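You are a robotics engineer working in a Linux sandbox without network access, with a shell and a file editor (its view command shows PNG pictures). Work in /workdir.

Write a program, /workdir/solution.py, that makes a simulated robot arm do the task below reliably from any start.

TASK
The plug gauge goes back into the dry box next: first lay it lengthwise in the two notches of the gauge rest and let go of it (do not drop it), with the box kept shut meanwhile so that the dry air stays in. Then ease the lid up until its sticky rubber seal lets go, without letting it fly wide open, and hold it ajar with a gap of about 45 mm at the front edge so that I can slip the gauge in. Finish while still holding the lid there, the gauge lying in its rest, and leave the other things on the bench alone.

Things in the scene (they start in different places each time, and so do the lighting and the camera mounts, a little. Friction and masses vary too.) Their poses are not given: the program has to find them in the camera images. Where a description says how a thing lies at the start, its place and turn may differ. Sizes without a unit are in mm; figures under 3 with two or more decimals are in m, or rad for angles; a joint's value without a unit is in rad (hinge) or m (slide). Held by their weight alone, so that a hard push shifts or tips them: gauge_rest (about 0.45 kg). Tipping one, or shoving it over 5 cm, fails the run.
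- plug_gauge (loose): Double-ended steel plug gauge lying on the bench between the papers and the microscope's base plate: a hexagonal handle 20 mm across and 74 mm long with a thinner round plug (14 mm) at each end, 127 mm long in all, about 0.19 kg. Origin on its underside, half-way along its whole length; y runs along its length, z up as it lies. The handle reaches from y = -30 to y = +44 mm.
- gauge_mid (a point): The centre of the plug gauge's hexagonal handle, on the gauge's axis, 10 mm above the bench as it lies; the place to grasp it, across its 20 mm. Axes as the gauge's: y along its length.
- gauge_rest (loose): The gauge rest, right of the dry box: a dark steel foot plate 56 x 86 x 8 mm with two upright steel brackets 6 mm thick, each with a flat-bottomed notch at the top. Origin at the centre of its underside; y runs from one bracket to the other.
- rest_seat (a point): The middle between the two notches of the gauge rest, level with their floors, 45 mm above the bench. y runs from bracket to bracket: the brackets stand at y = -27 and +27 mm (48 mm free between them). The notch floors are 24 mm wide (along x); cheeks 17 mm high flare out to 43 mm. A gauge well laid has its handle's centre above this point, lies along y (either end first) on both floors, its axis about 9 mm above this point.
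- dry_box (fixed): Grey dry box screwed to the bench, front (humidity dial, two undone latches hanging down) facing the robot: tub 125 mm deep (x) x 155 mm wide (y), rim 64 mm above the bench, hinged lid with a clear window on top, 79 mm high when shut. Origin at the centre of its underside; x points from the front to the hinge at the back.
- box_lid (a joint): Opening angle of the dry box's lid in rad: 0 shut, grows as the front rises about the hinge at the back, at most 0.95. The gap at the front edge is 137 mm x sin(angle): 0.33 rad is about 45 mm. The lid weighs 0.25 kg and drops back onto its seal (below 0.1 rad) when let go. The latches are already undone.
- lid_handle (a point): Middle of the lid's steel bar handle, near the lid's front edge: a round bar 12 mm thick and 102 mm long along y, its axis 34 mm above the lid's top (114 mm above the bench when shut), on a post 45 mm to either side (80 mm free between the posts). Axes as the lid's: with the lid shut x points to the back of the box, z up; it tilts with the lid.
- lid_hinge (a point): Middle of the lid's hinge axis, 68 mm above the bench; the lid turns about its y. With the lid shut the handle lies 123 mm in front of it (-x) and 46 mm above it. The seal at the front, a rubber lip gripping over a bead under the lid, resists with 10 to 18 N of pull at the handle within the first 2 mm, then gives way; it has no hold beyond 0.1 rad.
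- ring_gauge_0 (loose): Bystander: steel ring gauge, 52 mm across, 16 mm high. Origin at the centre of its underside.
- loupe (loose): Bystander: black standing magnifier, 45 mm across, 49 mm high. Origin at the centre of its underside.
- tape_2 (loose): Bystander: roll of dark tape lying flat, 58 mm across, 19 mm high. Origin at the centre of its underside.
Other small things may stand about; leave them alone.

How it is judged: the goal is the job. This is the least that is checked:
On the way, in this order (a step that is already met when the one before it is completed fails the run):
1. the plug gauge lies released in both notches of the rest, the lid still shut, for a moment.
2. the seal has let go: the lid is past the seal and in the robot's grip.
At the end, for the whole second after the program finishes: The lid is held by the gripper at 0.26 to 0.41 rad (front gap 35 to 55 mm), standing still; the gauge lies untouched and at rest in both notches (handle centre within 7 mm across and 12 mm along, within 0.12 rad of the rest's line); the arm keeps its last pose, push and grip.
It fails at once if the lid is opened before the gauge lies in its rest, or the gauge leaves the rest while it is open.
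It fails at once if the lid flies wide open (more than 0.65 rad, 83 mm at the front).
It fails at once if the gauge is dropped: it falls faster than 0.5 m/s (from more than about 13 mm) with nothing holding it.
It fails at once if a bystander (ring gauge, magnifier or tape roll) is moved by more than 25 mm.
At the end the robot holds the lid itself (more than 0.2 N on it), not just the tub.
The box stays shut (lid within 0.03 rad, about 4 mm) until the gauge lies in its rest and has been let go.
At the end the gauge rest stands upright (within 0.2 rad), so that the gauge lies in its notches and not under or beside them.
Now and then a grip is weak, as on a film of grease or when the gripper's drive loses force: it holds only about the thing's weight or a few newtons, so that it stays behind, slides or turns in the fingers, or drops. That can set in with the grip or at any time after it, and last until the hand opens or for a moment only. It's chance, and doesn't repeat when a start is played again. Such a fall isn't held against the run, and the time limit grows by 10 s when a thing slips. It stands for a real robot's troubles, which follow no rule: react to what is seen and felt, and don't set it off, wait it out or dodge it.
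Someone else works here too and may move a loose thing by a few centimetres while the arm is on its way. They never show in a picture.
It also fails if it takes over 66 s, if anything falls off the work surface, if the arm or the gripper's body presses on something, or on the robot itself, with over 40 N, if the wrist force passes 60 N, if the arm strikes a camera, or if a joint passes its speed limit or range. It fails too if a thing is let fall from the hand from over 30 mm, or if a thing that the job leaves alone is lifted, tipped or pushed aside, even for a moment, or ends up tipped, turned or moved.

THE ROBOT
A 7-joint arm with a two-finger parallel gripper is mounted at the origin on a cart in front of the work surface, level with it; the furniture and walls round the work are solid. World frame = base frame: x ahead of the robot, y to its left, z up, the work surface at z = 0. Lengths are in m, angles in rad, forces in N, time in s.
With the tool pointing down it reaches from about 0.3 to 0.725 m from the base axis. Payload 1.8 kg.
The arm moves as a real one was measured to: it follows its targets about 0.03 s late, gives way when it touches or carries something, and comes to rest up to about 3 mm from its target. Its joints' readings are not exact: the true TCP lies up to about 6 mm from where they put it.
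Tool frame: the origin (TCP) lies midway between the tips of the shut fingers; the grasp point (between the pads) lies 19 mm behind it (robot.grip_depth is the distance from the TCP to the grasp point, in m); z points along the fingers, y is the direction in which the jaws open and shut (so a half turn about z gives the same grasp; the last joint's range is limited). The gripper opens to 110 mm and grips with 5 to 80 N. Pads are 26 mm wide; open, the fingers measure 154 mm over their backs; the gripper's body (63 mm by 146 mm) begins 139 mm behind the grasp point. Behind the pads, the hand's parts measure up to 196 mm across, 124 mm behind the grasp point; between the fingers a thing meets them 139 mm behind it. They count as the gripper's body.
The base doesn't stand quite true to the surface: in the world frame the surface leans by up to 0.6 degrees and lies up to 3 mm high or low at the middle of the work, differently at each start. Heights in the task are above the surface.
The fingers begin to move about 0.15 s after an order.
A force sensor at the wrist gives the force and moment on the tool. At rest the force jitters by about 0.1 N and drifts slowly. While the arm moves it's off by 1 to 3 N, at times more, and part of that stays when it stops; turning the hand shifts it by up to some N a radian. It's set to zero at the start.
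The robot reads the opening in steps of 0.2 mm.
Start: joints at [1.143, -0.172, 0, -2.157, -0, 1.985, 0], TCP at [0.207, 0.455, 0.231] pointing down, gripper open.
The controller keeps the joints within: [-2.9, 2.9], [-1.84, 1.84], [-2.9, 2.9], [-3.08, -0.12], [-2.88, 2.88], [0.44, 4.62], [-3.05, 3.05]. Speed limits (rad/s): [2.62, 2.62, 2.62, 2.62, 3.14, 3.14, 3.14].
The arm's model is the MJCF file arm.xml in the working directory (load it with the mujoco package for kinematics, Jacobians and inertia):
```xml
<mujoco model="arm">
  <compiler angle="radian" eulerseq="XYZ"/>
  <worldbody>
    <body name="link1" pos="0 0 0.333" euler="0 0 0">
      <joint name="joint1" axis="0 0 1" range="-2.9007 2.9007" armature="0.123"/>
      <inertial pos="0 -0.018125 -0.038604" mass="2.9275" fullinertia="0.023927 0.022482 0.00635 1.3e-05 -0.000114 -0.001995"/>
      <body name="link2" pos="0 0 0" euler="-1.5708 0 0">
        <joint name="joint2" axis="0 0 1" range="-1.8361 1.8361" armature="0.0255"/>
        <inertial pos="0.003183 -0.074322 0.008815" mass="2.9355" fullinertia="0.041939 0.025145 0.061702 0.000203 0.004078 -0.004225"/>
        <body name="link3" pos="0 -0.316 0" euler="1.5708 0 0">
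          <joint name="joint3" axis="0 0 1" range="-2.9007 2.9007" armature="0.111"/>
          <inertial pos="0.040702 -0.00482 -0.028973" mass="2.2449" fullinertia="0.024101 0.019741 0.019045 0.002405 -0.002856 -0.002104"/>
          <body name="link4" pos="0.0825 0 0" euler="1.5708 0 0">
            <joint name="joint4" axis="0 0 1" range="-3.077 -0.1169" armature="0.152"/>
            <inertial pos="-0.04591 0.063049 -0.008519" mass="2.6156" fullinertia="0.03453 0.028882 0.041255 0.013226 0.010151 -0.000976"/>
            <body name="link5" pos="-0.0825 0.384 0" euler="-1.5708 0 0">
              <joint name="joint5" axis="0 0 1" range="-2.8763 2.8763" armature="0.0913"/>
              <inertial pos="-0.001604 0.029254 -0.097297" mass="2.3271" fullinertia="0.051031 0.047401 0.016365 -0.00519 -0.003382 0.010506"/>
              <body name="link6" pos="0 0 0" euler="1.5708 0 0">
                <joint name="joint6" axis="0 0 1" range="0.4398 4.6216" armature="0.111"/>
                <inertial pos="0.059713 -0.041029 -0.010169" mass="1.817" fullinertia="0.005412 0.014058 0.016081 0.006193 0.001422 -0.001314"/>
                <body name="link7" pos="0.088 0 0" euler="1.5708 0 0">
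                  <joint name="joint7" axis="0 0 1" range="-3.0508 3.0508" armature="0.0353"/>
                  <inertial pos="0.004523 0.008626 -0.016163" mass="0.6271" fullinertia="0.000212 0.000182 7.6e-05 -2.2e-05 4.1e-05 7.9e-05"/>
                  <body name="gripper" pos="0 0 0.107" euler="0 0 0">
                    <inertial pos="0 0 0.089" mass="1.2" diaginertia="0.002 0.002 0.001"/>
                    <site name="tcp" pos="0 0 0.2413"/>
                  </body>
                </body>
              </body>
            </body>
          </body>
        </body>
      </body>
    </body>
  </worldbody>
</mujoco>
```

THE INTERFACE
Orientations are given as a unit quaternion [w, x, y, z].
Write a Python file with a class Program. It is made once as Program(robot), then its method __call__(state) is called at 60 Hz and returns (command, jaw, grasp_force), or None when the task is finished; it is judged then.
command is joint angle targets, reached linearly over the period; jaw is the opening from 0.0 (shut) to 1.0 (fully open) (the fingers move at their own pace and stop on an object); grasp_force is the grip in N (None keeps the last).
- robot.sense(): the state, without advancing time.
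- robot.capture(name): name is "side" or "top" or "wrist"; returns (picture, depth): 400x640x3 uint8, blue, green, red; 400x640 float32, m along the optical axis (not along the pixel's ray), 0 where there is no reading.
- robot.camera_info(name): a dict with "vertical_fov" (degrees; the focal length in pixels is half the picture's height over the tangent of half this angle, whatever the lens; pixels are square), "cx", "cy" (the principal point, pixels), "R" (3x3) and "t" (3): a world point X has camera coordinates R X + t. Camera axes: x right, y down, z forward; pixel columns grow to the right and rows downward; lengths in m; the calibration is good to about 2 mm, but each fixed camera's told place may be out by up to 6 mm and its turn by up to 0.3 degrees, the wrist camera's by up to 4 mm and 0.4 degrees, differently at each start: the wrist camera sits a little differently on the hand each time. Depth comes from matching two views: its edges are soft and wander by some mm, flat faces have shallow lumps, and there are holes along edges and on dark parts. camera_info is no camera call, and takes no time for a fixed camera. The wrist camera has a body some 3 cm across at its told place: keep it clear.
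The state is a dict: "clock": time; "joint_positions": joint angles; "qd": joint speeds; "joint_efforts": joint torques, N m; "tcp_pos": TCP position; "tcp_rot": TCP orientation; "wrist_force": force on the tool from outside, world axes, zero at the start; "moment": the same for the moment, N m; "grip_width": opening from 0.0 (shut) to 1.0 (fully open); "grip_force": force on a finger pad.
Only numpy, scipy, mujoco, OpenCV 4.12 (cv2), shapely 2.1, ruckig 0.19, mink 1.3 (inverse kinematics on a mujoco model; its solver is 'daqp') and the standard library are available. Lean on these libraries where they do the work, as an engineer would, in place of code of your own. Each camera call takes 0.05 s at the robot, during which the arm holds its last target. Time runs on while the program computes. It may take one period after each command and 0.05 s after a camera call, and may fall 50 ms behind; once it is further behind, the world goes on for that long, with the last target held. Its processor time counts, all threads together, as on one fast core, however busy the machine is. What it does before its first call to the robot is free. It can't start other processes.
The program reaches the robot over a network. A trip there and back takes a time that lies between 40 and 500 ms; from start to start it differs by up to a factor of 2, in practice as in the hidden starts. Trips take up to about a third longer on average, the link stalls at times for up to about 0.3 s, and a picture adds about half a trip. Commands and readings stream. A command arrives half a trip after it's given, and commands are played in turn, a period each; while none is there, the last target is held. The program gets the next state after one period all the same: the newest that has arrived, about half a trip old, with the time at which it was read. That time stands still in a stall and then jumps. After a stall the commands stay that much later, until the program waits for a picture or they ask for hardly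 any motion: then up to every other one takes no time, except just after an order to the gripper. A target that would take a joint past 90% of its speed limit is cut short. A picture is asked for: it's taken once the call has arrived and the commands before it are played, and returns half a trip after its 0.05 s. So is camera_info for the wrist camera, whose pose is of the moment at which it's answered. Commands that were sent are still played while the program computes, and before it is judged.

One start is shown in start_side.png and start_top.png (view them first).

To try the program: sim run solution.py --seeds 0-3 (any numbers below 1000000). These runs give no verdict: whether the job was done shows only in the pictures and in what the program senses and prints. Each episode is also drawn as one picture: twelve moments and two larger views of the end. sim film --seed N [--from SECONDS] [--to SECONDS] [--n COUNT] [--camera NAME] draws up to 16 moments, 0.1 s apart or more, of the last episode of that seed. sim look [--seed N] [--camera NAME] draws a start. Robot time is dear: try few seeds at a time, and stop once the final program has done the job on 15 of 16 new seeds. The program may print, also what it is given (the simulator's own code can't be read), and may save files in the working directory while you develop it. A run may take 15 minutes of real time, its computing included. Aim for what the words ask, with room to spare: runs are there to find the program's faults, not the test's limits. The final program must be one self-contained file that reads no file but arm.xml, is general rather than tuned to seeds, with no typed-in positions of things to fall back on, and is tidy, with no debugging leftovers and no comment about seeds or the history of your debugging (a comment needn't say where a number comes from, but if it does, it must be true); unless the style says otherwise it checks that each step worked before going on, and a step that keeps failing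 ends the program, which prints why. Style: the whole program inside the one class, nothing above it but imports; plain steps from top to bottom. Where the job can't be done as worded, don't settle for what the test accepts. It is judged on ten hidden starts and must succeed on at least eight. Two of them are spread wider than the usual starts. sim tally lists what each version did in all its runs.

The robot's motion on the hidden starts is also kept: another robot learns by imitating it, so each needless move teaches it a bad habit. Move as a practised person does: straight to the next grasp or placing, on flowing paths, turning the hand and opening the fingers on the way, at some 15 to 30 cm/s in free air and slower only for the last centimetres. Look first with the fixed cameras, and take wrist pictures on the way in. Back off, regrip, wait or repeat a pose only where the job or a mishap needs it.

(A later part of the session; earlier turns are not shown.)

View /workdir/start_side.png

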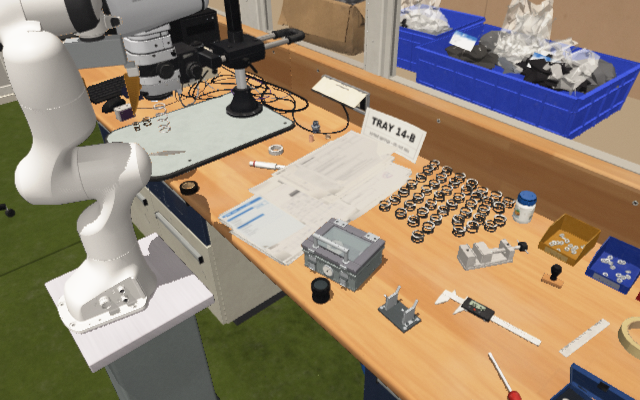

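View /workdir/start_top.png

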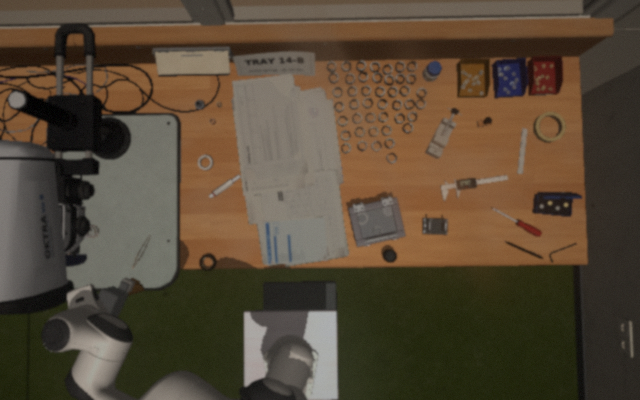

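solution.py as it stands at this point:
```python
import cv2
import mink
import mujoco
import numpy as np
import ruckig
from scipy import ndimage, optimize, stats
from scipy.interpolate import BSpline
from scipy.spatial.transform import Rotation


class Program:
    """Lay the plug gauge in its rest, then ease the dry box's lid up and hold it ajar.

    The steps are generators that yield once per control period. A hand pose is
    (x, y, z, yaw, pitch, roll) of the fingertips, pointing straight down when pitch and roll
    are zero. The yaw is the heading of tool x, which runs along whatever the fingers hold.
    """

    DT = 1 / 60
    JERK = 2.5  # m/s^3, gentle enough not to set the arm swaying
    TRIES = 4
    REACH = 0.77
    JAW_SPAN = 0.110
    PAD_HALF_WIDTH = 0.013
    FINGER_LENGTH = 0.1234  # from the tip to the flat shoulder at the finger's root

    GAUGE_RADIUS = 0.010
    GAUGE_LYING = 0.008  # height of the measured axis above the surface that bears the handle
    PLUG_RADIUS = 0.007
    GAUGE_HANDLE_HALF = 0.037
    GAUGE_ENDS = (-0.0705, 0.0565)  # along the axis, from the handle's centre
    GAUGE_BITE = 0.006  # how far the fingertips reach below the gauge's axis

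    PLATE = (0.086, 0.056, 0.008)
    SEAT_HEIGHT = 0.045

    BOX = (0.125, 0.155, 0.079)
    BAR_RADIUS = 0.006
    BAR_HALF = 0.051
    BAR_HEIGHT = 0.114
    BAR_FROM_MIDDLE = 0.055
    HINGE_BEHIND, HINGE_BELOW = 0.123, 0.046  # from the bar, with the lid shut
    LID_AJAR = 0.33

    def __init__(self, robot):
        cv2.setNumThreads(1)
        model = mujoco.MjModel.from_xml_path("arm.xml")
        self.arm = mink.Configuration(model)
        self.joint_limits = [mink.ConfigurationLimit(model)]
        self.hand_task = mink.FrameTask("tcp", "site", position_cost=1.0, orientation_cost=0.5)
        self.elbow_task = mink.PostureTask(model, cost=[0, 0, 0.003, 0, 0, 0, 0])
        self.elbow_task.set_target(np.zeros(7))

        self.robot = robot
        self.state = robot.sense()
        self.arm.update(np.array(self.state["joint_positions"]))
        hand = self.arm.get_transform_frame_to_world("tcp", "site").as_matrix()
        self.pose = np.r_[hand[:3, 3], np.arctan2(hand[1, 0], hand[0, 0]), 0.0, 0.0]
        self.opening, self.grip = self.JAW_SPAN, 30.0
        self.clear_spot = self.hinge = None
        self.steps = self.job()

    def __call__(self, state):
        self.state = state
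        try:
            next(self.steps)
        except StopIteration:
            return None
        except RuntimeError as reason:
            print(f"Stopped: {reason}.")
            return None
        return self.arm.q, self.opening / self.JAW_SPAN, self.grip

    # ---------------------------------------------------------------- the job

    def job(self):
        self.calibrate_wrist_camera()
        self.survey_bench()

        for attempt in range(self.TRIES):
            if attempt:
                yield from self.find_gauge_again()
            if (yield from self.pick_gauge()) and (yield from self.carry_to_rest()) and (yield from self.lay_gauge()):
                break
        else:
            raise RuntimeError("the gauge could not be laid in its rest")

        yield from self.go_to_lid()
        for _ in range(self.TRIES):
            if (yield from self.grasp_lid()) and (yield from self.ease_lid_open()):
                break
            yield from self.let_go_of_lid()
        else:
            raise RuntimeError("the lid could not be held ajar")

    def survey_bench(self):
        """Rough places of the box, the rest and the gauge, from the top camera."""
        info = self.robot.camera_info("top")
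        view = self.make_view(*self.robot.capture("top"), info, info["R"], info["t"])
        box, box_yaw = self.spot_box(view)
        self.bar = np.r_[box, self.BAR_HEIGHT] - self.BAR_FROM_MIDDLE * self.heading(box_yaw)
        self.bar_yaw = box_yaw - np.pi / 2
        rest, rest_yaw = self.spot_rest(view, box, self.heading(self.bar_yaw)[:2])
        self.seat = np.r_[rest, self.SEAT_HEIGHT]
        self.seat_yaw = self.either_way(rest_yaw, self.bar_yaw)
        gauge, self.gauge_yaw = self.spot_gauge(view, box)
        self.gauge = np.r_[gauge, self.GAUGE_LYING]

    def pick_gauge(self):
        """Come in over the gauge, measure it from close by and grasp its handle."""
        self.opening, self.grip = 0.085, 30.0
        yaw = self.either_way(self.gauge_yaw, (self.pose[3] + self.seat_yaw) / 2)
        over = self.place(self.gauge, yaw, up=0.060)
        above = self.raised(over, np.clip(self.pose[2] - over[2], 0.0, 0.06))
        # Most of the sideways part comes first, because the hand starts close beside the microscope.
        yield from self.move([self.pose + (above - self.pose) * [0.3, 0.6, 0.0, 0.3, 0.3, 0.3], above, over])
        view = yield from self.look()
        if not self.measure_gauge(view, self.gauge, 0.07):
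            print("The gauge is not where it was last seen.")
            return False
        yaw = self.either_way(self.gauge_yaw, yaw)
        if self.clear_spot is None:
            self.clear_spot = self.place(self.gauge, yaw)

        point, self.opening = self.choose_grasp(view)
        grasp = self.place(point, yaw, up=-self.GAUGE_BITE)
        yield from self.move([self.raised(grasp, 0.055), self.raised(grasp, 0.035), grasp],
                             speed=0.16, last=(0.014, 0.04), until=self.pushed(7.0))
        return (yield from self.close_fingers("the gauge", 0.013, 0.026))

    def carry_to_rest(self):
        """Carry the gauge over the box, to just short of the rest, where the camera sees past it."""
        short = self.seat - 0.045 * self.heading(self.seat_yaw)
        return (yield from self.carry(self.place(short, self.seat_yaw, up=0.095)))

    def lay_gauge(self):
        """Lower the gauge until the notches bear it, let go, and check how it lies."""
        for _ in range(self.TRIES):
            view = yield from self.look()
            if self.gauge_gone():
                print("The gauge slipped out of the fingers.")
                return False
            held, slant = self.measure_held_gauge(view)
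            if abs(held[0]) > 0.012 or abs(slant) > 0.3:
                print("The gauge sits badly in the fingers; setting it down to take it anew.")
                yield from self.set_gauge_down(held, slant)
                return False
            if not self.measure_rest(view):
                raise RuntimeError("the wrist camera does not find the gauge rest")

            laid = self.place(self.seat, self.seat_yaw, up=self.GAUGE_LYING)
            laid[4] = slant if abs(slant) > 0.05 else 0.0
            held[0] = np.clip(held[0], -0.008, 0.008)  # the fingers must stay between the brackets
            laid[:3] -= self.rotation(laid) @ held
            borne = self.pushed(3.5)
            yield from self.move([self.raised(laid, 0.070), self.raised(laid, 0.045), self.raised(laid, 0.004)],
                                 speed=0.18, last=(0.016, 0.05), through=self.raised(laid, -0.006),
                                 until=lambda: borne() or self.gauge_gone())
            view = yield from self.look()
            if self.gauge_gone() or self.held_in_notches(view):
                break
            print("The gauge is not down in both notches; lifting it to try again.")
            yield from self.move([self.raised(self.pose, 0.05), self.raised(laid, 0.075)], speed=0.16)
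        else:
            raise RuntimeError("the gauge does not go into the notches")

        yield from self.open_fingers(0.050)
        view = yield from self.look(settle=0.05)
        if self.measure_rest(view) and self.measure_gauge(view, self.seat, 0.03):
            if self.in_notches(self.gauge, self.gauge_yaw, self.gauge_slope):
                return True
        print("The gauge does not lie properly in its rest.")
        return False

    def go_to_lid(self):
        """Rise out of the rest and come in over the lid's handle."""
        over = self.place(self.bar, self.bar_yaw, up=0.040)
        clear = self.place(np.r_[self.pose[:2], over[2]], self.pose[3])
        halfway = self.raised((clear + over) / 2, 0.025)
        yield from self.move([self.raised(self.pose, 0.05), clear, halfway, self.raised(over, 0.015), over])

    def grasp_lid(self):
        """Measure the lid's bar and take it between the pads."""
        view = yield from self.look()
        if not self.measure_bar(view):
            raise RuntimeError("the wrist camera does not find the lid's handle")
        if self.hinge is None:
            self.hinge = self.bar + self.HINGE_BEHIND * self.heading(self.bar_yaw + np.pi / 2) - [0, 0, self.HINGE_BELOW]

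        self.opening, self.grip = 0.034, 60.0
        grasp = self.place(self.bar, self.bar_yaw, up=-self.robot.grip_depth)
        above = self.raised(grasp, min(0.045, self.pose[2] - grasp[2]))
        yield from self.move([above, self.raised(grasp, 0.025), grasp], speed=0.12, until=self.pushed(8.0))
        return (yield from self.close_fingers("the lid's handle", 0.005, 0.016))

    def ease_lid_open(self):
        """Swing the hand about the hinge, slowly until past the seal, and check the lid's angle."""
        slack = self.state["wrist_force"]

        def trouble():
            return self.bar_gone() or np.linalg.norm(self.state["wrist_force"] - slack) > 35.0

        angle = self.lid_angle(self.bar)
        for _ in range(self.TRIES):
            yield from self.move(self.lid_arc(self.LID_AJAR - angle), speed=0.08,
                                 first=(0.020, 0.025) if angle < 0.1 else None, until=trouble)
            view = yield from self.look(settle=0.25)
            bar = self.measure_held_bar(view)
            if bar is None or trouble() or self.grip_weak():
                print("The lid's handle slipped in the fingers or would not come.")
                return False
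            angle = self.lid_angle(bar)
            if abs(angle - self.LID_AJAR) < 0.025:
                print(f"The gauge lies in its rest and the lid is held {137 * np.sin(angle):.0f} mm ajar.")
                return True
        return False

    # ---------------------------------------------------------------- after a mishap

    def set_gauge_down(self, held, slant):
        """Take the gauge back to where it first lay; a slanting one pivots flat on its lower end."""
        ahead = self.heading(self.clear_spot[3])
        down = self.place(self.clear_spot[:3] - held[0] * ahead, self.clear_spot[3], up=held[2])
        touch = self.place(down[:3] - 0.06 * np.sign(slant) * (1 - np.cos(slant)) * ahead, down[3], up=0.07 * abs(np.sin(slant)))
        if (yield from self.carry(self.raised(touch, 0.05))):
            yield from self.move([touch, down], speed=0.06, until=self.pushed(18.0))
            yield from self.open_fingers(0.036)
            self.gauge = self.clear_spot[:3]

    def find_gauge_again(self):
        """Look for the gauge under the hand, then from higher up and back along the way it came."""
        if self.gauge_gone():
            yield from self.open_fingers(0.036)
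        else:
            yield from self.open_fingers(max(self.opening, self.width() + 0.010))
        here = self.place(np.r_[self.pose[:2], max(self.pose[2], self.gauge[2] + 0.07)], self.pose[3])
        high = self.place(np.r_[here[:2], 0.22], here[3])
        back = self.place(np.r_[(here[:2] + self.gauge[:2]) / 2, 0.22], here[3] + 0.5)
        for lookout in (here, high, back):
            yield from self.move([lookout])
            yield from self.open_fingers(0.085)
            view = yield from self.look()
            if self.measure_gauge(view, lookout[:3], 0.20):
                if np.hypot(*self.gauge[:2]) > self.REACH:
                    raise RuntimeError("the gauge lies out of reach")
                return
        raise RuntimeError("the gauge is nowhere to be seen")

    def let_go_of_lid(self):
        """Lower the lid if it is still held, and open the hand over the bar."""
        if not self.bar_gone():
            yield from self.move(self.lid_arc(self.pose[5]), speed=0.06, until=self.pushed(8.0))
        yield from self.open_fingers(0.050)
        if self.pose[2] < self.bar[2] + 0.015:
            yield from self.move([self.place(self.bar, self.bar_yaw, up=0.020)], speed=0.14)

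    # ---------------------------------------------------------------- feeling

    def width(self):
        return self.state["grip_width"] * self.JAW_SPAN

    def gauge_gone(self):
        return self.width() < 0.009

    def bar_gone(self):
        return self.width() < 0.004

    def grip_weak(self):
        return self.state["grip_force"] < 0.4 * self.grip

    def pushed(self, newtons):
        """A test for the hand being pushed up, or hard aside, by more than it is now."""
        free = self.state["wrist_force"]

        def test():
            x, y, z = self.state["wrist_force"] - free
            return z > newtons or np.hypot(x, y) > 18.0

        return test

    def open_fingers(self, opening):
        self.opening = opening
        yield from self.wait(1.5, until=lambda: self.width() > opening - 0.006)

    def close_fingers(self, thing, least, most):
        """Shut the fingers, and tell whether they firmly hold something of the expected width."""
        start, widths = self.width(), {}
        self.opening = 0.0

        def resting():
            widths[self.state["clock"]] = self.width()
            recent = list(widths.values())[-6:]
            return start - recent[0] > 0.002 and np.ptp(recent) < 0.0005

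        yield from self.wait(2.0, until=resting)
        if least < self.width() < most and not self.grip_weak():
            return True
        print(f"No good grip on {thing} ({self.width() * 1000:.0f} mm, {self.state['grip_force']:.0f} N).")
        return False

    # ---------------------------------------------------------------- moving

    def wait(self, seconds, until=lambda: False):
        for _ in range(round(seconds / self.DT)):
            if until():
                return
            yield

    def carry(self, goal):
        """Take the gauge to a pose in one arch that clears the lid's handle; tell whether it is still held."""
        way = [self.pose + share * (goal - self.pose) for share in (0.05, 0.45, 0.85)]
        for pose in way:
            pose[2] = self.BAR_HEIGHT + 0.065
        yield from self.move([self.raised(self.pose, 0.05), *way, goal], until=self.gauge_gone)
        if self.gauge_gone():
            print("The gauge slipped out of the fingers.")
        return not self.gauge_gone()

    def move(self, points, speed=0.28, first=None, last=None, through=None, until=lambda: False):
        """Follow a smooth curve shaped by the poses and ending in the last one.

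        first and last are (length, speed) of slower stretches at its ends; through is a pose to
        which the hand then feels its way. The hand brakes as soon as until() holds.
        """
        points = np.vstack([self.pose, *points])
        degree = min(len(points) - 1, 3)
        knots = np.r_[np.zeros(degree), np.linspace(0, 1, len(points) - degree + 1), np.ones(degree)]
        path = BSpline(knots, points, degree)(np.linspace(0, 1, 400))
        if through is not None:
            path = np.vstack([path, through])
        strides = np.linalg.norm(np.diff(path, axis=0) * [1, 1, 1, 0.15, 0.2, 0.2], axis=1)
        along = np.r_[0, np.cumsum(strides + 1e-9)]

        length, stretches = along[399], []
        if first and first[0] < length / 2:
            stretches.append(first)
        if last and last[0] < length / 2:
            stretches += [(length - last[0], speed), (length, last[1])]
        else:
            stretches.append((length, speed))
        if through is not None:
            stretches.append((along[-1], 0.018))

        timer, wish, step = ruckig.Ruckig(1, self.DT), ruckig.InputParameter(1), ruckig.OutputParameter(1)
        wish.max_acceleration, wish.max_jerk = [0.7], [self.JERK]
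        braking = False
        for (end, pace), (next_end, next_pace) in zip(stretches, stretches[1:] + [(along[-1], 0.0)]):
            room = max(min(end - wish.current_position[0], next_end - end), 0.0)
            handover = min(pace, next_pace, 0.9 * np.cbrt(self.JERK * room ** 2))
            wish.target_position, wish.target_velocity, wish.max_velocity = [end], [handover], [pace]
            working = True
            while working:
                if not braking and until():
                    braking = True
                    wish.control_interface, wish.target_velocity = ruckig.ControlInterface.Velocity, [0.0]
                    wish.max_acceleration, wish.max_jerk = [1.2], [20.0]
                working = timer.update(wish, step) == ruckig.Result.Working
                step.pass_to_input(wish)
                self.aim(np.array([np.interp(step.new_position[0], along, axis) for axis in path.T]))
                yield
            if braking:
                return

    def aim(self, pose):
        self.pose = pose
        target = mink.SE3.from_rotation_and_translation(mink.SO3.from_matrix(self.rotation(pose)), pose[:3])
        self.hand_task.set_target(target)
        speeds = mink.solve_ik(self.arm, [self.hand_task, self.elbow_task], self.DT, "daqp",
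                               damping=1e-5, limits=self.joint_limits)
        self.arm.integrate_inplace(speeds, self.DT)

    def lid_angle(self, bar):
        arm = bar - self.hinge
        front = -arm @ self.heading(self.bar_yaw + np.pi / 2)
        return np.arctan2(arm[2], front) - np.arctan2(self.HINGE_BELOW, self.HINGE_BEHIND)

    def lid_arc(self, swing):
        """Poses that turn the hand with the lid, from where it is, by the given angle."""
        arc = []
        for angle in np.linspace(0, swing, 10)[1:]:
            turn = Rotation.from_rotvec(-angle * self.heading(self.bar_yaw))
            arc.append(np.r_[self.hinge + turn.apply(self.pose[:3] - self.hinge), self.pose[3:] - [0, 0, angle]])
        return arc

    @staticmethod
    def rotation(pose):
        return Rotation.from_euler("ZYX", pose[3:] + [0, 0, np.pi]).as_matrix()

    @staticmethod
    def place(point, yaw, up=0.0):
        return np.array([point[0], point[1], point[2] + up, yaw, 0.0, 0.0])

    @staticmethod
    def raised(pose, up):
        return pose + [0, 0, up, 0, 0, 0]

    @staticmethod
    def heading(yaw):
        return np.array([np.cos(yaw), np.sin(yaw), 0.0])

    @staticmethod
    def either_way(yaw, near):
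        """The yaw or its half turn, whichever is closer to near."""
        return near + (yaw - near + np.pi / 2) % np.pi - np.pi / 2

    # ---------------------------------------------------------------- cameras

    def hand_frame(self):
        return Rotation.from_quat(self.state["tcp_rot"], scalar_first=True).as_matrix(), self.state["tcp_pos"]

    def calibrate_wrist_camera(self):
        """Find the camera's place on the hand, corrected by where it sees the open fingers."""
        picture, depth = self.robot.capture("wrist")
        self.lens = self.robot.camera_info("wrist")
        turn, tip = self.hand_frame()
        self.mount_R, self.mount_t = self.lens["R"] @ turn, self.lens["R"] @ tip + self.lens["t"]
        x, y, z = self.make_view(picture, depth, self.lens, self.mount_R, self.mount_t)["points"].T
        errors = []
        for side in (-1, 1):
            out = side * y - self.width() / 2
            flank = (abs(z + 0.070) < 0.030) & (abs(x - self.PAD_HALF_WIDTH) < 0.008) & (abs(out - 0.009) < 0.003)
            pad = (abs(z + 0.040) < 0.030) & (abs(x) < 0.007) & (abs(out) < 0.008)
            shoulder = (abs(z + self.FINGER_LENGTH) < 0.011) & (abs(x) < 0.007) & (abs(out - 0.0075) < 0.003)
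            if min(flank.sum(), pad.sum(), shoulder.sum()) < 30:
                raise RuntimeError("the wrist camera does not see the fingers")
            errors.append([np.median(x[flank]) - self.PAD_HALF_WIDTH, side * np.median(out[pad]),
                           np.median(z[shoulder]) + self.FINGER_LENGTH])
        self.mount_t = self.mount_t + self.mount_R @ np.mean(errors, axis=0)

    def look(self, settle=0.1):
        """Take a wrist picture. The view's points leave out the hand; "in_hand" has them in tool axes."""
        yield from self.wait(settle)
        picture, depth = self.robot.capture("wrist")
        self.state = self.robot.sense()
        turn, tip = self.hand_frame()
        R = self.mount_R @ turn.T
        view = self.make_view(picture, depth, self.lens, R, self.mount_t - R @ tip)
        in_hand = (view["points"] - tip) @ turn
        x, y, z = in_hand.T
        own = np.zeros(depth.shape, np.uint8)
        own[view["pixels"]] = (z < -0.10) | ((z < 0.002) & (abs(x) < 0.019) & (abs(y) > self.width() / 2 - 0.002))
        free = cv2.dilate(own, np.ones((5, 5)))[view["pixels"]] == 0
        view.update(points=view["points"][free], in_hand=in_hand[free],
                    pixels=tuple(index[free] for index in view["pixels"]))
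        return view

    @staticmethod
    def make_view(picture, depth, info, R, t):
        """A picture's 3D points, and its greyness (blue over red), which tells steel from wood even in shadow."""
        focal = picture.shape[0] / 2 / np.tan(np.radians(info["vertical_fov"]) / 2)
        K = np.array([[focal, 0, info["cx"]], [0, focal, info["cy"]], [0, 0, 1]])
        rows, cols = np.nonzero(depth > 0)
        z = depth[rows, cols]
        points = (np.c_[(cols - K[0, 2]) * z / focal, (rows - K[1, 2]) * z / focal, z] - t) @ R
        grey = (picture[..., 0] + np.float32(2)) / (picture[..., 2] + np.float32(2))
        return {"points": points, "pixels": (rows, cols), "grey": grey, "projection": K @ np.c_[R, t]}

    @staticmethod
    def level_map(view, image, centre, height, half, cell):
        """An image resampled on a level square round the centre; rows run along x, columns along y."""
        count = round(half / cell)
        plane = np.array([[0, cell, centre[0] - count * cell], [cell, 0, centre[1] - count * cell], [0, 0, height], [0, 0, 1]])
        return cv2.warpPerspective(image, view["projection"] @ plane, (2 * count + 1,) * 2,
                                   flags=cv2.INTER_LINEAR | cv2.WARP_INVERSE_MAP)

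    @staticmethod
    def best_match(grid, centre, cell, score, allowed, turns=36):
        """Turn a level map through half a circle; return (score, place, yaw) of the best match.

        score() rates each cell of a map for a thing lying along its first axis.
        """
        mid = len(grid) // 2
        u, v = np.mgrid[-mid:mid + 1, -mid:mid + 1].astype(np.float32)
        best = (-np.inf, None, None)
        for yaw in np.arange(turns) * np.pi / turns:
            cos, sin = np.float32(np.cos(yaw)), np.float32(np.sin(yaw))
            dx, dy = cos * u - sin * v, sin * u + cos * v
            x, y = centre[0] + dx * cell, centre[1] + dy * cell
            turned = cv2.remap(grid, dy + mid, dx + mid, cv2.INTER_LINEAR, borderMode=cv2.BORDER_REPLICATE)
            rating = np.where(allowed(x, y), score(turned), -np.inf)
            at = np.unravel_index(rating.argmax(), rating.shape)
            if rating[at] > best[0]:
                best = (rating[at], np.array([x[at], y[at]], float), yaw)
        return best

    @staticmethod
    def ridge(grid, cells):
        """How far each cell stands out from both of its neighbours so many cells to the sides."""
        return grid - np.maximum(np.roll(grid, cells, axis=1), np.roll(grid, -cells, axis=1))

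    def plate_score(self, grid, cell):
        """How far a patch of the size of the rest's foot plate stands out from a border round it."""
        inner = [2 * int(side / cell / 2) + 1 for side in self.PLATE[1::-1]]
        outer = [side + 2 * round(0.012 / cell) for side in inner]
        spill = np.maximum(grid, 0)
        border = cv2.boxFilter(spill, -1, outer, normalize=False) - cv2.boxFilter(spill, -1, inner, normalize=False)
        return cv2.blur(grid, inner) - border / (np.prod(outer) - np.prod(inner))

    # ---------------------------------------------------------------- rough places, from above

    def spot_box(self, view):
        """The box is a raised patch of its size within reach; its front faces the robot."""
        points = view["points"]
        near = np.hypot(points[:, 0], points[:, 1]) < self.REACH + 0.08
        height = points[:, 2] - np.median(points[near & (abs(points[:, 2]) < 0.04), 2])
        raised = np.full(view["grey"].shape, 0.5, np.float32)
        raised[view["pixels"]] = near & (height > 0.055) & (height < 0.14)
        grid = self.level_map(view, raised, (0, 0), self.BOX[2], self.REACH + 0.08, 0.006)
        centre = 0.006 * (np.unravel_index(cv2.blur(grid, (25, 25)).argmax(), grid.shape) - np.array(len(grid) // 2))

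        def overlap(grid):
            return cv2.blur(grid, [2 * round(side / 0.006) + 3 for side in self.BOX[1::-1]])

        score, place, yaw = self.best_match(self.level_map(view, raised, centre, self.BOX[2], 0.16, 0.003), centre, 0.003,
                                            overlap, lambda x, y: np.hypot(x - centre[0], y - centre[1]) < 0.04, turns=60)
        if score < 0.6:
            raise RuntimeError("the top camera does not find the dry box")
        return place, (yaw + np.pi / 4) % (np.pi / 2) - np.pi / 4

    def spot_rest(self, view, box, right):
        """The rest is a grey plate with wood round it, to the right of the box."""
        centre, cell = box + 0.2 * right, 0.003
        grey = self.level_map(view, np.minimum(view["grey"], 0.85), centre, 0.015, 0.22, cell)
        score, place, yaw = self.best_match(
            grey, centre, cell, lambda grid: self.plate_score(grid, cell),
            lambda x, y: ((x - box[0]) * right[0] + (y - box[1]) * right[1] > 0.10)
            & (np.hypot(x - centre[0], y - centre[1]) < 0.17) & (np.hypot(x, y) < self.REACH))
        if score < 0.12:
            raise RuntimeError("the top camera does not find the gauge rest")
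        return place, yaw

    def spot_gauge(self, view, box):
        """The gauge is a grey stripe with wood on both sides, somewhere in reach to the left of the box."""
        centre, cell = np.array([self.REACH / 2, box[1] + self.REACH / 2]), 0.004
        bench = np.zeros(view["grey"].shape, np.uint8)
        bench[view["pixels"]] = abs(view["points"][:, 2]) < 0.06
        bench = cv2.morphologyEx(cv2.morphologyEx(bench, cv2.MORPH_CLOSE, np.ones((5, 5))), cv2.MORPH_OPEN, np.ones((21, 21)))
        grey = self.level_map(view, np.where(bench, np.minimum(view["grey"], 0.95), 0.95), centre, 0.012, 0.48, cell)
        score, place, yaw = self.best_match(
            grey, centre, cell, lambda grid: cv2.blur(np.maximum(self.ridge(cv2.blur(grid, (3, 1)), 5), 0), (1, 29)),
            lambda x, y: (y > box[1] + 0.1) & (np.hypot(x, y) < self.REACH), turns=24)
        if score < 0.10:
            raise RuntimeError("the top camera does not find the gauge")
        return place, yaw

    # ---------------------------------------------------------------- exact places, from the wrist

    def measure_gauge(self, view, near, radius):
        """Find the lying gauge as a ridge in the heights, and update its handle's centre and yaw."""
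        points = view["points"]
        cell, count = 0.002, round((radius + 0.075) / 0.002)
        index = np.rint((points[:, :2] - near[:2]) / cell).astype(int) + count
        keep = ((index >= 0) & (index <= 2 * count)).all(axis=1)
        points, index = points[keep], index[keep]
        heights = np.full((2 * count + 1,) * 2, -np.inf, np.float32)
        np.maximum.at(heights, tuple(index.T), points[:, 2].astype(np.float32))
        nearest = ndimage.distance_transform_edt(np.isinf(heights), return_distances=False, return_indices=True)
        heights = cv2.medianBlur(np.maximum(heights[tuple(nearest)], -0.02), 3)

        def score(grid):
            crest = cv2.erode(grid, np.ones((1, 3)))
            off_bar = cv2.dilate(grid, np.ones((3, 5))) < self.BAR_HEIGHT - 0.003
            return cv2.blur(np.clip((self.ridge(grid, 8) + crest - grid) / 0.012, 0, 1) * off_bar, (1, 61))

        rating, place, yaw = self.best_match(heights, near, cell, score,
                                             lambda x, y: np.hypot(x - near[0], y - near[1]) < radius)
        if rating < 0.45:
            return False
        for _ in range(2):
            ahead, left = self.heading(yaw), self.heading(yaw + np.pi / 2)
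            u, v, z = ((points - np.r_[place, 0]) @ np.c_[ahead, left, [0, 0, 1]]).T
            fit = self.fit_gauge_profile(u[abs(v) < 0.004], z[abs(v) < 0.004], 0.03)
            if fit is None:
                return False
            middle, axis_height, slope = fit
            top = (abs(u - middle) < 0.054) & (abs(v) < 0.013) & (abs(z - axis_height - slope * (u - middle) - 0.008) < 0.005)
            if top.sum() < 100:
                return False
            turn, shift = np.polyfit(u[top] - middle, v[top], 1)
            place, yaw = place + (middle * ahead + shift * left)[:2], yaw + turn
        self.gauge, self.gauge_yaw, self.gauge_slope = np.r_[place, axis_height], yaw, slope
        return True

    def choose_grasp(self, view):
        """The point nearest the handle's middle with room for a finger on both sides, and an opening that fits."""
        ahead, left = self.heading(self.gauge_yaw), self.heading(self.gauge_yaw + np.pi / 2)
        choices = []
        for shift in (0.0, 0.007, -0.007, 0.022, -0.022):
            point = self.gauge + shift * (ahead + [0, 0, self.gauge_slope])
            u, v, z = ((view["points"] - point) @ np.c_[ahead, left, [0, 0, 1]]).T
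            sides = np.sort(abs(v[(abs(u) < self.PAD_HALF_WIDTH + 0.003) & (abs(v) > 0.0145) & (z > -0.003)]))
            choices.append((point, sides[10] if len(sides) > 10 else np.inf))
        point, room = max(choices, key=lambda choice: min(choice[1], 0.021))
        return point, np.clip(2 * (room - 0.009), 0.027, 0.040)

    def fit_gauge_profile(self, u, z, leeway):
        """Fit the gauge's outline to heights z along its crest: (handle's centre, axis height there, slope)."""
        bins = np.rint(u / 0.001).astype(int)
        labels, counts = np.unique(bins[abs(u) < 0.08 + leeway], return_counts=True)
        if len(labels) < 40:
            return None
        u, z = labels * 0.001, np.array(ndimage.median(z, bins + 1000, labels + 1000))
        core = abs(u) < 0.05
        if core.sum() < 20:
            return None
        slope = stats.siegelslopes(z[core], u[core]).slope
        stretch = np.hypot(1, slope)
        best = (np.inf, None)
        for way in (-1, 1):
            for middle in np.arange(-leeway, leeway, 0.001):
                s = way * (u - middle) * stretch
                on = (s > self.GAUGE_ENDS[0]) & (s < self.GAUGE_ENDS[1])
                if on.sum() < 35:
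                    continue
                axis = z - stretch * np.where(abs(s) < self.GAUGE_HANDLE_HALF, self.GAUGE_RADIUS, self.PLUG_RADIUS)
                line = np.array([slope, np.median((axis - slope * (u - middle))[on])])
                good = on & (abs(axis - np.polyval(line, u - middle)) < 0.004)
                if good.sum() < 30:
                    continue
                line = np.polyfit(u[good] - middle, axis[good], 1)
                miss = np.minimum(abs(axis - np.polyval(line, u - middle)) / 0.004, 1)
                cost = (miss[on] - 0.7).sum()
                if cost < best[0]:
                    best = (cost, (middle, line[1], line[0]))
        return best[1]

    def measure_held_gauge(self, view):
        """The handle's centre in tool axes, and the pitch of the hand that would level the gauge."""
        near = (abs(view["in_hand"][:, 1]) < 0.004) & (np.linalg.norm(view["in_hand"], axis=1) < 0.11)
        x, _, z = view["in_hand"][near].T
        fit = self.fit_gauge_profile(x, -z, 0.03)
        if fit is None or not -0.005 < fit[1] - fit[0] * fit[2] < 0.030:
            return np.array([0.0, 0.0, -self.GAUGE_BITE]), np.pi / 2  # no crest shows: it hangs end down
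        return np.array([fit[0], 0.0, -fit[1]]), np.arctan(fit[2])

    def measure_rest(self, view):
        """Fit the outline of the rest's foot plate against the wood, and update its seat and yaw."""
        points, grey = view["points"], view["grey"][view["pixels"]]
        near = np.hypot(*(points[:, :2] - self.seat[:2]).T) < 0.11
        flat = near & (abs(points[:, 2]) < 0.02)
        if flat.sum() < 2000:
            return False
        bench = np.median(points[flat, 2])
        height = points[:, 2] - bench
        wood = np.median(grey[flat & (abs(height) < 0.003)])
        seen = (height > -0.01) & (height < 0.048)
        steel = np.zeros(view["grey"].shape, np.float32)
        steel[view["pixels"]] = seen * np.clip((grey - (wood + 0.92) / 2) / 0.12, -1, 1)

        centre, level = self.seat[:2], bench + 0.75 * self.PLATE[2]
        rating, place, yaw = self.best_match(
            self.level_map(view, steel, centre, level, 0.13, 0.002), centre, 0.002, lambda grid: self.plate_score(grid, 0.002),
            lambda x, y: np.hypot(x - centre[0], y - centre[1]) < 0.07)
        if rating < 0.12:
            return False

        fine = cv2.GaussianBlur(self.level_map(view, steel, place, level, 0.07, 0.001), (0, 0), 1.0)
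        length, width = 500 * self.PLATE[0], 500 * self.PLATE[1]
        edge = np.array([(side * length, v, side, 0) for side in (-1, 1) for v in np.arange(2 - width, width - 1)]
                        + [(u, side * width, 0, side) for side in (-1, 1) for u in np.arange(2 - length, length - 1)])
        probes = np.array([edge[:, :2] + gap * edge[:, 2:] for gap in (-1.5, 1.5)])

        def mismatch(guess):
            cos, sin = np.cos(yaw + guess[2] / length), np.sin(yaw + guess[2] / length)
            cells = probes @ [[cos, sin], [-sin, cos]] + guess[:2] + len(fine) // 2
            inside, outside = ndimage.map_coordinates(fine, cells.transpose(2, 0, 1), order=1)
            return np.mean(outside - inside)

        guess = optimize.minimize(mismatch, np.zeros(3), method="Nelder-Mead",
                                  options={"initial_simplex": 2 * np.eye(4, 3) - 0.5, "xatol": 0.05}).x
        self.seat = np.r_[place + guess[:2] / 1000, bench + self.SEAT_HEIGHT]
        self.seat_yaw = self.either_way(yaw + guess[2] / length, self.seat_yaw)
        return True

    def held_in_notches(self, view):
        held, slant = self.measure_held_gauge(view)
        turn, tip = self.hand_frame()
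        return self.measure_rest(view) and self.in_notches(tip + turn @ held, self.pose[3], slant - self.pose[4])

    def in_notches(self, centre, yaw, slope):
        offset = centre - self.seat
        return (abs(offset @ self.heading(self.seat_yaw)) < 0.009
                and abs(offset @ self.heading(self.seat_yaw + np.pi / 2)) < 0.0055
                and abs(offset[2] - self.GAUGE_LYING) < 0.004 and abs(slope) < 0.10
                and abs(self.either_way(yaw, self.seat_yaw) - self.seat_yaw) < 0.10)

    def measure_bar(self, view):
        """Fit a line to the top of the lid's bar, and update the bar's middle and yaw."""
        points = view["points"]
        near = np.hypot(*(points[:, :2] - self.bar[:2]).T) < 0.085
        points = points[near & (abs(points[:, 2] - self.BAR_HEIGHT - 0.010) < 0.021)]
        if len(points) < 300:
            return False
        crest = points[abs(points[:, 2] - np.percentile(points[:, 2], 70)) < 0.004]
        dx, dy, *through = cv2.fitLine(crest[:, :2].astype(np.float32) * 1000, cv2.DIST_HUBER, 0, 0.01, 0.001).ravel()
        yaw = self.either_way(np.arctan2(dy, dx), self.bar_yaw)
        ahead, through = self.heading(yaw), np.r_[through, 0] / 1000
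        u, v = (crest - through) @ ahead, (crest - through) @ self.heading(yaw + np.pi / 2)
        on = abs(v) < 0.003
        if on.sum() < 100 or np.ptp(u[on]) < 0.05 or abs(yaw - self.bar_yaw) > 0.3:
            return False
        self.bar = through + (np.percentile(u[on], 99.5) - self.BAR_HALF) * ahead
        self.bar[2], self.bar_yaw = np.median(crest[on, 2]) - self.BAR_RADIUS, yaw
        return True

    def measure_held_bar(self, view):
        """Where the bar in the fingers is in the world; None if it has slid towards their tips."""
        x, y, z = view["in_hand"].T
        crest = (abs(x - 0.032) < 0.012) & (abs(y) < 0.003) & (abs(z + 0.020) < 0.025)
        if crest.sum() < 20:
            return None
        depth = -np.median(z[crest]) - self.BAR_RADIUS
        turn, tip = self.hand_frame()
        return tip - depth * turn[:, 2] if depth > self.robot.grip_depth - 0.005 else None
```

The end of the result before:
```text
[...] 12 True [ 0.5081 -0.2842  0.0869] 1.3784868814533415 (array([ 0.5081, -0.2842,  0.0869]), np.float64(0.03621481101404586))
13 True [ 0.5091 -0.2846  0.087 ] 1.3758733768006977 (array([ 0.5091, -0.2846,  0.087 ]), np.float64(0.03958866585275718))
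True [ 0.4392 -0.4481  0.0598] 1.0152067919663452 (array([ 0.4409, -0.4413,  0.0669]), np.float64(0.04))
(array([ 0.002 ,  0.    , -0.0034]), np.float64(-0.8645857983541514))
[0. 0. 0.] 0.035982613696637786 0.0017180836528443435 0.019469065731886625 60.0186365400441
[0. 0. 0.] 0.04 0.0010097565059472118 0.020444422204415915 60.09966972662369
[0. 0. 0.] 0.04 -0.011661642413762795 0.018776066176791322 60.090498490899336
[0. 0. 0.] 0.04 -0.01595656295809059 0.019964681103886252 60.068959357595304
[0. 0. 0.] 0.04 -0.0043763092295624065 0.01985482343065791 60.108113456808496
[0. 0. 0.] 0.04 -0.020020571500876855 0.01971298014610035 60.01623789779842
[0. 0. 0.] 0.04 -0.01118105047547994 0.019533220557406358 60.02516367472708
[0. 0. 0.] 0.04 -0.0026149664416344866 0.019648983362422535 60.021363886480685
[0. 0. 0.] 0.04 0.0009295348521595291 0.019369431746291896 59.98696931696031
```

```bash
cd /workdir; python - <<'E'
s=open('solution.py').read()
def rep(a,b):
    global s
    assert s.count(a)==1,(a,s.count(a)); s=s.replace(a,b)
def between(a,b,new):
    global s
    i=s.index(a);j=s.index(b);s=s[:i]+new+s[j:]
rep('''        return (yield from self.close_fingers("the gauge", 0.013, 0.026))
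''','''        if not (yield from self.close_fingers("the gauge", 0.013, 0.026)):
            return False
        slant = np.arctan(self.gauge_slope) * np.cos(yaw - self.gauge_yaw)
        return (yield from self.check_hold((self.gauge - point) @ self.heading(yaw), slant))
''')
rep('''            if abs(held[0]) > 0.012 or abs(slant) > 0.3:
                print("The gauge sits badly in the fingers; setting it down to take it anew.")
                yield from self.set_gauge_down(held, slant)
                return False
''','''            if not (yield from self.check_hold(held[0], slant)):
                return False
''')
between('    def set_gauge_down','    def find_gauge_again','''    def check_hold(self, off_centre, slant):
        """Tell whether the gauge can be laid as it is held; if not, set it down where it first lay."""
        if abs(off_centre) < 0.012 and abs(slant) < 0.3:
            return True
        print("The gauge sits badly in the fingers; setting it down to take it anew.")
        ahead, yaw = self.heading(self.clear_spot[3]), self.clear_spot[3]
        down = self.place(self.clear_spot[:3] - off_centre * ahead, yaw, up=-self.GAUGE_BITE)
        # A slanting gauge touches down on its lower end and pivots flat about it.
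        hang = 0.09 * abs(np.sin(slant))
        touch = self.place(down[:3] - 0.06 * np.sign(slant) * (1 - np.cos(slant)) * ahead, yaw, up=hang)
        if (yield from self.carry(self.raised(touch, 0.04), hang)):
            yield from self.move([touch, down], speed=0.06, until=self.pushed(18.0))
            self.gauge = self.clear_spot[:3]
        return False

''')
rep('''        if self.gauge_gone():
            yield from self.open_fingers(0.036)
        else:
            yield from self.open_fingers(max(self.opening, self.width() + 0.010))
''','''        yield from self.open_fingers(max(self.opening, self.width() + 0.010, 0.036))
''')
rep('''    def carry(self, goal):''','''    def carry(self, goal, hang=0.0):''')
rep("self.BAR_HEIGHT + 0.065\n","self.BAR_HEIGHT + 0.065 + hang\n")
rep("[self.raised(self.pose, 0.05), *way, goal]","[self.raised(self.pose, 0.05 + hang), *way, goal]")
rep('''        choices = []
        for shift in (0.0, 0.007, -0.007, 0.022, -0.022):
            point = self.gauge + shift * (ahead + [0, 0, self.gauge_slope])
''','''        uphill = np.sign(self.gauge_slope) * 0.022  # on a leaning gauge, above what it leans on
        choices = []
        for shift in [uphill] if abs(self.gauge_slope) > 0.35 else [0.0, 0.007, -0.007, 0.022, -0.022]:
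            point = self.gauge + shift * (ahead + [0, 0, self.gauge_slope]) / np.hypot(1, self.gauge_slope)
''')
open('solution.py','w').write(s)
f=open('fault.py').read()
f=f.replace("            else:\n","            elif KIND == 'turn':\n                f = 5.0; j = 0.1795\n                if s.n > 25: s.done = True\n            else:\n")
open('fault.py','w').write(f)
E
mk(){ (cat solution.py wrap.py; echo "KIND='$2'; WHEN='$3'"; cat fault.py) > $1; }
mk f3.py drop 's.pose[1]<-.2'; mk f4.py drop 's.pose[1]<-.39'; mk f5.py drop 's.pose[5]<-.25'; mk f6.py turn 's.pose[1]<.05'; mk f7.py drop 's.pose[1]<-.4 and s.pose[2]<.09'
i=2; for f in f3 f4 f5 f6 f7; do i=$((i+1)); sim run $f.py --seeds $((40+i)) | grep -v "drawn\|run$"; done
```

```text
seed 43: ran (24.52 s, 0.69 s of it while the program computed)
  peaks (forces smoothed over 0.04 s; joint_speed as a share of its limit): {'wrist_N': 10.41, 'joint_speed': 0.37}
  printed:
    0.00 survey_bench None [0.497  0.2385 0.008 ] 1.31 [ 0.508  -0.4661  0.045 ] -1.75 [ 0.4677 -0.2977  0.114 ] -1.36
    3.58 measure_gauge True [0.4957 0.2274 0.0096] 1.336
    3.58 choose_grasp (array([0.4957, 0.2274, 0.0096]), np.float64(0.04)) -0.01
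    FAULT at 7.575 [ 0.509  -0.2039  0.1774 -1.7656  0.      0.    ]
    The gauge slipped out of the fingers.
    9.49 measure_gauge True [ 0.5054 -0.283   0.0865] 1.419
    11.03 measure_gauge True [ 0.5057 -0.282   0.0873] 1.423
    11.03 choose_grasp (array([ 0.5057, -0.282 ,  0.0873]), np.float64(0.03062891794733998)) 0.01
    14.55 measure_held_gauge (array([-0.001 ,  0.    , -0.0048]), np.float64(-0.015640311881562265)) w 18.7 [-0.3 -0.  -2.3]
    14.55 measure_rest True [ 0.5094 -0.4689  0.0497] -1.784
    16.76 measure_held_gauge (array([ 0.    ,  0.    , -0.0048]), np.float64(0.009373738577733997)) w 18.7 [-1.   0.7  4.4]
    16.76 measure_rest True [ 0.5104 -0.4682  0.0498] -1.783
       in_notches True [ 1.6 -1.1  8. ] -0.002
    17.38 measure_rest True [ 0.5104 -0.4687  0.0502] -1.781
    17.38 measure_gauge True [ 0.5085 -0.4693  0.058 ] 1.359
       in_notches True [ 1.1 -1.7  7.7] -0.001
    19.44 measure_bar True [ 0.4727 -0.2974  0.1165] -1.388
    23.18 measure_held_bar [ 0.4938 -0.2943  0.1543] w 8.0 [-1.  -0.7 -1.1]
    The gauge lies in its rest and the lid is held 45 mm ajar.
    data/r2200.pkl
seed 44: ran (37.35 s, 0.88 s of it while the program computed)
  peaks (forces smoothed over 0.04 s; joint_speed as a share of its limit): {'wrist_N': 10.55, 'joint_speed': 0.34}
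  printed:
    0.00 survey_bench None [0.6147 0.2238 0.008 ] 2.23 [ 0.4425 -0.472   0.045 ] -1.75 [ 0.4005 -0.3164  0.114 ] -1.31
    3.38 measure_gauge True [0.6107 0.2259 0.0047] 2.181
    3.38 choose_grasp (array([0.6107, 0.2259, 0.0047]), np.float64(0.04)) -0.0
    FAULT at 8.3333 [ 0.4588 -0.3933  0.1518 -1.704   0.      0.    ]
    The gauge slipped out of the fingers.
    10.18 measure_gauge True [ 0.4398 -0.4484  0.0594] 1.318
    11.34 measure_gauge True [ 0.4397 -0.4484  0.0594] 1.315
    11.34 choose_grasp (array([ 0.4436, -0.4334,  0.0751]), np.float64(0.04)) 1.02
    The gauge sits badly in the fingers; setting it down to take it anew.
    21.05 measure_gauge True [0.6112 0.2256 0.0047] 2.179
    22.07 measure_gauge True [0.6107 0.2265 0.0052] 2.173
    22.07 choose_grasp (array([0.6107, 0.2265, 0.0052]), np.float64(0.04)) -0.01
    27.87 measure_held_gauge (array([ 0.    ,  0.    , -0.0067]), np.float64(0.001995580970840137)) w 18.7 [-0.3 -0.3 -1.5]
    27.87 measure_rest True [ 0.4375 -0.4749  0.0464] -1.712
    29.87 measure_held_gauge (array([ 0.    ,  0.    , -0.0068]), np.float64(-0.00015628020417522522)) w 18.7 [-0.8  0.2  3.5]
    29.87 measure_rest True [ 0.4376 -0.4747  0.0468] -1.712
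       in_notches True [-0.7 -0.3  8.3] 0.001
    30.43 measure_rest True [ 0.4376 -0.4747  0.047 ] -1.702
    30.43 measure_gauge True [ 0.4373 -0.4736  0.055 ] 1.427
       in_notches True [-1.  -0.5  8. ] -0.012
    32.39 measure_bar True [ 0.3945 -0.3086  0.1128] -1.323
    36.03 measure_held_bar [ 0.4152 -0.3038  0.1507] w 8.0 [-0.8 -0.8 -1.1]
    The gauge lies in its rest and the lid is held 45 mm ajar.
    data/r2220.pkl
seed 45: ran (22.59 s, 0.39 s of it while the program computed)
  peaks (forces smoothed over 0.04 s; joint_speed as a share of its limit): {'wrist_N': 10.52, 'joint_speed': 0.35}
  printed:
    0.00 survey_bench None [0.4159 0.1771 0.008 ] 0.52 [ 0.4336 -0.4853  0.045 ] -1.48 [ 0.3985 -0.3019  0.114 ] -1.36
    2.90 measure_gauge True [0.4165 0.1866 0.0109] 0.568
    2.90 choose_grasp (array([0.4165, 0.1866, 0.0109]), np.float64(0.04)) -0.0
    8.47 measure_held_gauge (array([ 0.    ,  0.    , -0.0069]), np.float64(-0.00010434212753318613)) w 18.7 [-0.2 -0.3 -2.3]
    8.47 measure_rest True [ 0.4296 -0.4793  0.0488] -1.472
    10.50 measure_held_gauge (array([ 0.001 ,  0.    , -0.0069]), np.float64(0.0010377519787034563)) w 18.7 [-0.7  0.5  4.1]
    10.50 measure_rest True [ 0.4303 -0.4788  0.0487] -1.47
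       in_notches True [ 0.6 -1.   8. ] -0.002
    11.14 measure_rest True [ 0.4303 -0.4788  0.0488] -1.467
    11.14 measure_gauge True [ 0.429  -0.4799  0.0567] 1.668
       in_notches True [ 1.  -1.5  7.9] -0.007
    13.28 measure_bar True [ 0.3932 -0.2926  0.1165] -1.391
    FAULT at 16.1083 [ 0.4037 -0.2907  0.1275 -1.3912  0.     -0.2532]
    16.95 measure_held_bar None w 0.5 [-0.1 -0.  -0.1]
    The lid's handle slipped in the fingers or would not come.
    17.62 measure_bar True [ 0.3997 -0.2924  0.1277] -1.393
    21.25 measure_held_bar [ 0.4143 -0.2907  0.1534] w 8.0 [-1.4 -1.6 -1. ]
    The gauge lies in its rest and the lid is held 44 mm ajar.
    data/r2241.pkl
seed 46: ran (18.26 s, 0.39 s of it while the program computed)
  peaks (forces smoothed over 0.04 s; joint_speed as a share of its limit): {'wrist_N': 10.65, 'joint_speed': 0.38}
  printed:
    0.00 survey_bench None [0.4666 0.1946 0.008 ] 1.7 [ 0.4523 -0.4878  0.045 ] -1.31 [ 0.4011 -0.3089  0.114 ] -1.52
    3.32 measure_gauge True [0.4653 0.1904 0.0062] 1.724
    3.32 choose_grasp (array([0.4653, 0.1904, 0.0062]), np.float64(0.04)) -0.02
    FAULT at 6.3 [ 0.4597  0.0465  0.1723 -1.3933  0.      0.    ]
    8.67 measure_held_gauge (array([-0.003 ,  0.    , -0.0064]), np.float64(0.016165144548805632)) w 18.7 [ 0.2  0.  -1.9]
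    8.67 measure_rest True [ 0.4509 -0.4852  0.0491] -1.296
    10.69 measure_held_gauge (array([-0.003 ,  0.    , -0.0065]), np.float64(0.016012441755452696)) w 18.7 [-0.4  0.4  2.8]
    10.69 measure_rest True [ 0.4511 -0.4843  0.0488] -1.298
       in_notches True [ 0.1 -1.   7.4] 0.002
    11.28 measure_rest True [ 0.451  -0.4847  0.049 ] -1.292
    11.28 measure_gauge True [ 0.45   -0.485   0.0562] 1.849
       in_notches True [-0.  -1.   7.2] -0.001
    13.30 measure_bar True [ 0.4032 -0.3033  0.1146] -1.485
    16.93 measure_held_bar [ 0.4246 -0.3021  0.152 ] w 8.0 [-0.6 -0.7 -1.4]
    The gauge lies in its rest and the lid is held 44 mm ajar.
    data/r2261.pkl
seed 47: ran (18.58 s, 0.34 s of it while the program computed)
  peaks (forces smoothed over 0.04 s; joint_speed as a share of its limit): {'wrist_N': 16.86, 'joint_speed': 0.37}
  printed:
    0.00 survey_bench None [0.583  0.2844 0.008 ] 2.36 [ 0.4925 -0.479   0.045 ] -1.22 [ 0.4351 -0.2532  0.114 ] -1.78
    3.27 measure_gauge True [0.5811 0.2789 0.0056] 2.309
    3.27 choose_grasp (array([0.5811, 0.2789, 0.0056]), np.float64(0.04)) -0.01
    9.07 measure_held_gauge (array([ 0.002,  0.   , -0.007]), np.float64(0.0014610361288999224)) w 18.7 [ 0.   0.3 -2. ]
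    9.07 measure_rest True [ 0.4898 -0.4857  0.0455] -1.226
    FAULT at 9.8083 [ 0.4885 -0.4814  0.09   -1.226   0.      0.    ]
    11.23 measure_rest True [ 0.5108 -0.4802  0.0455] -1.219
    11.23 measure_gauge True [ 0.5124 -0.4806  0.0525] 1.945
       in_notches True [1.  1.4 7. ] 0.022
    13.46 measure_bar True [ 0.4306 -0.2575  0.1123] -1.751
    17.26 measure_held_bar [ 0.4516 -0.2618  0.1491] w 8.0 [-1.  -0.1 -1.3]
    The gauge lies in its rest and the lid is held 44 mm ajar.
    data/r2281.pkl
```

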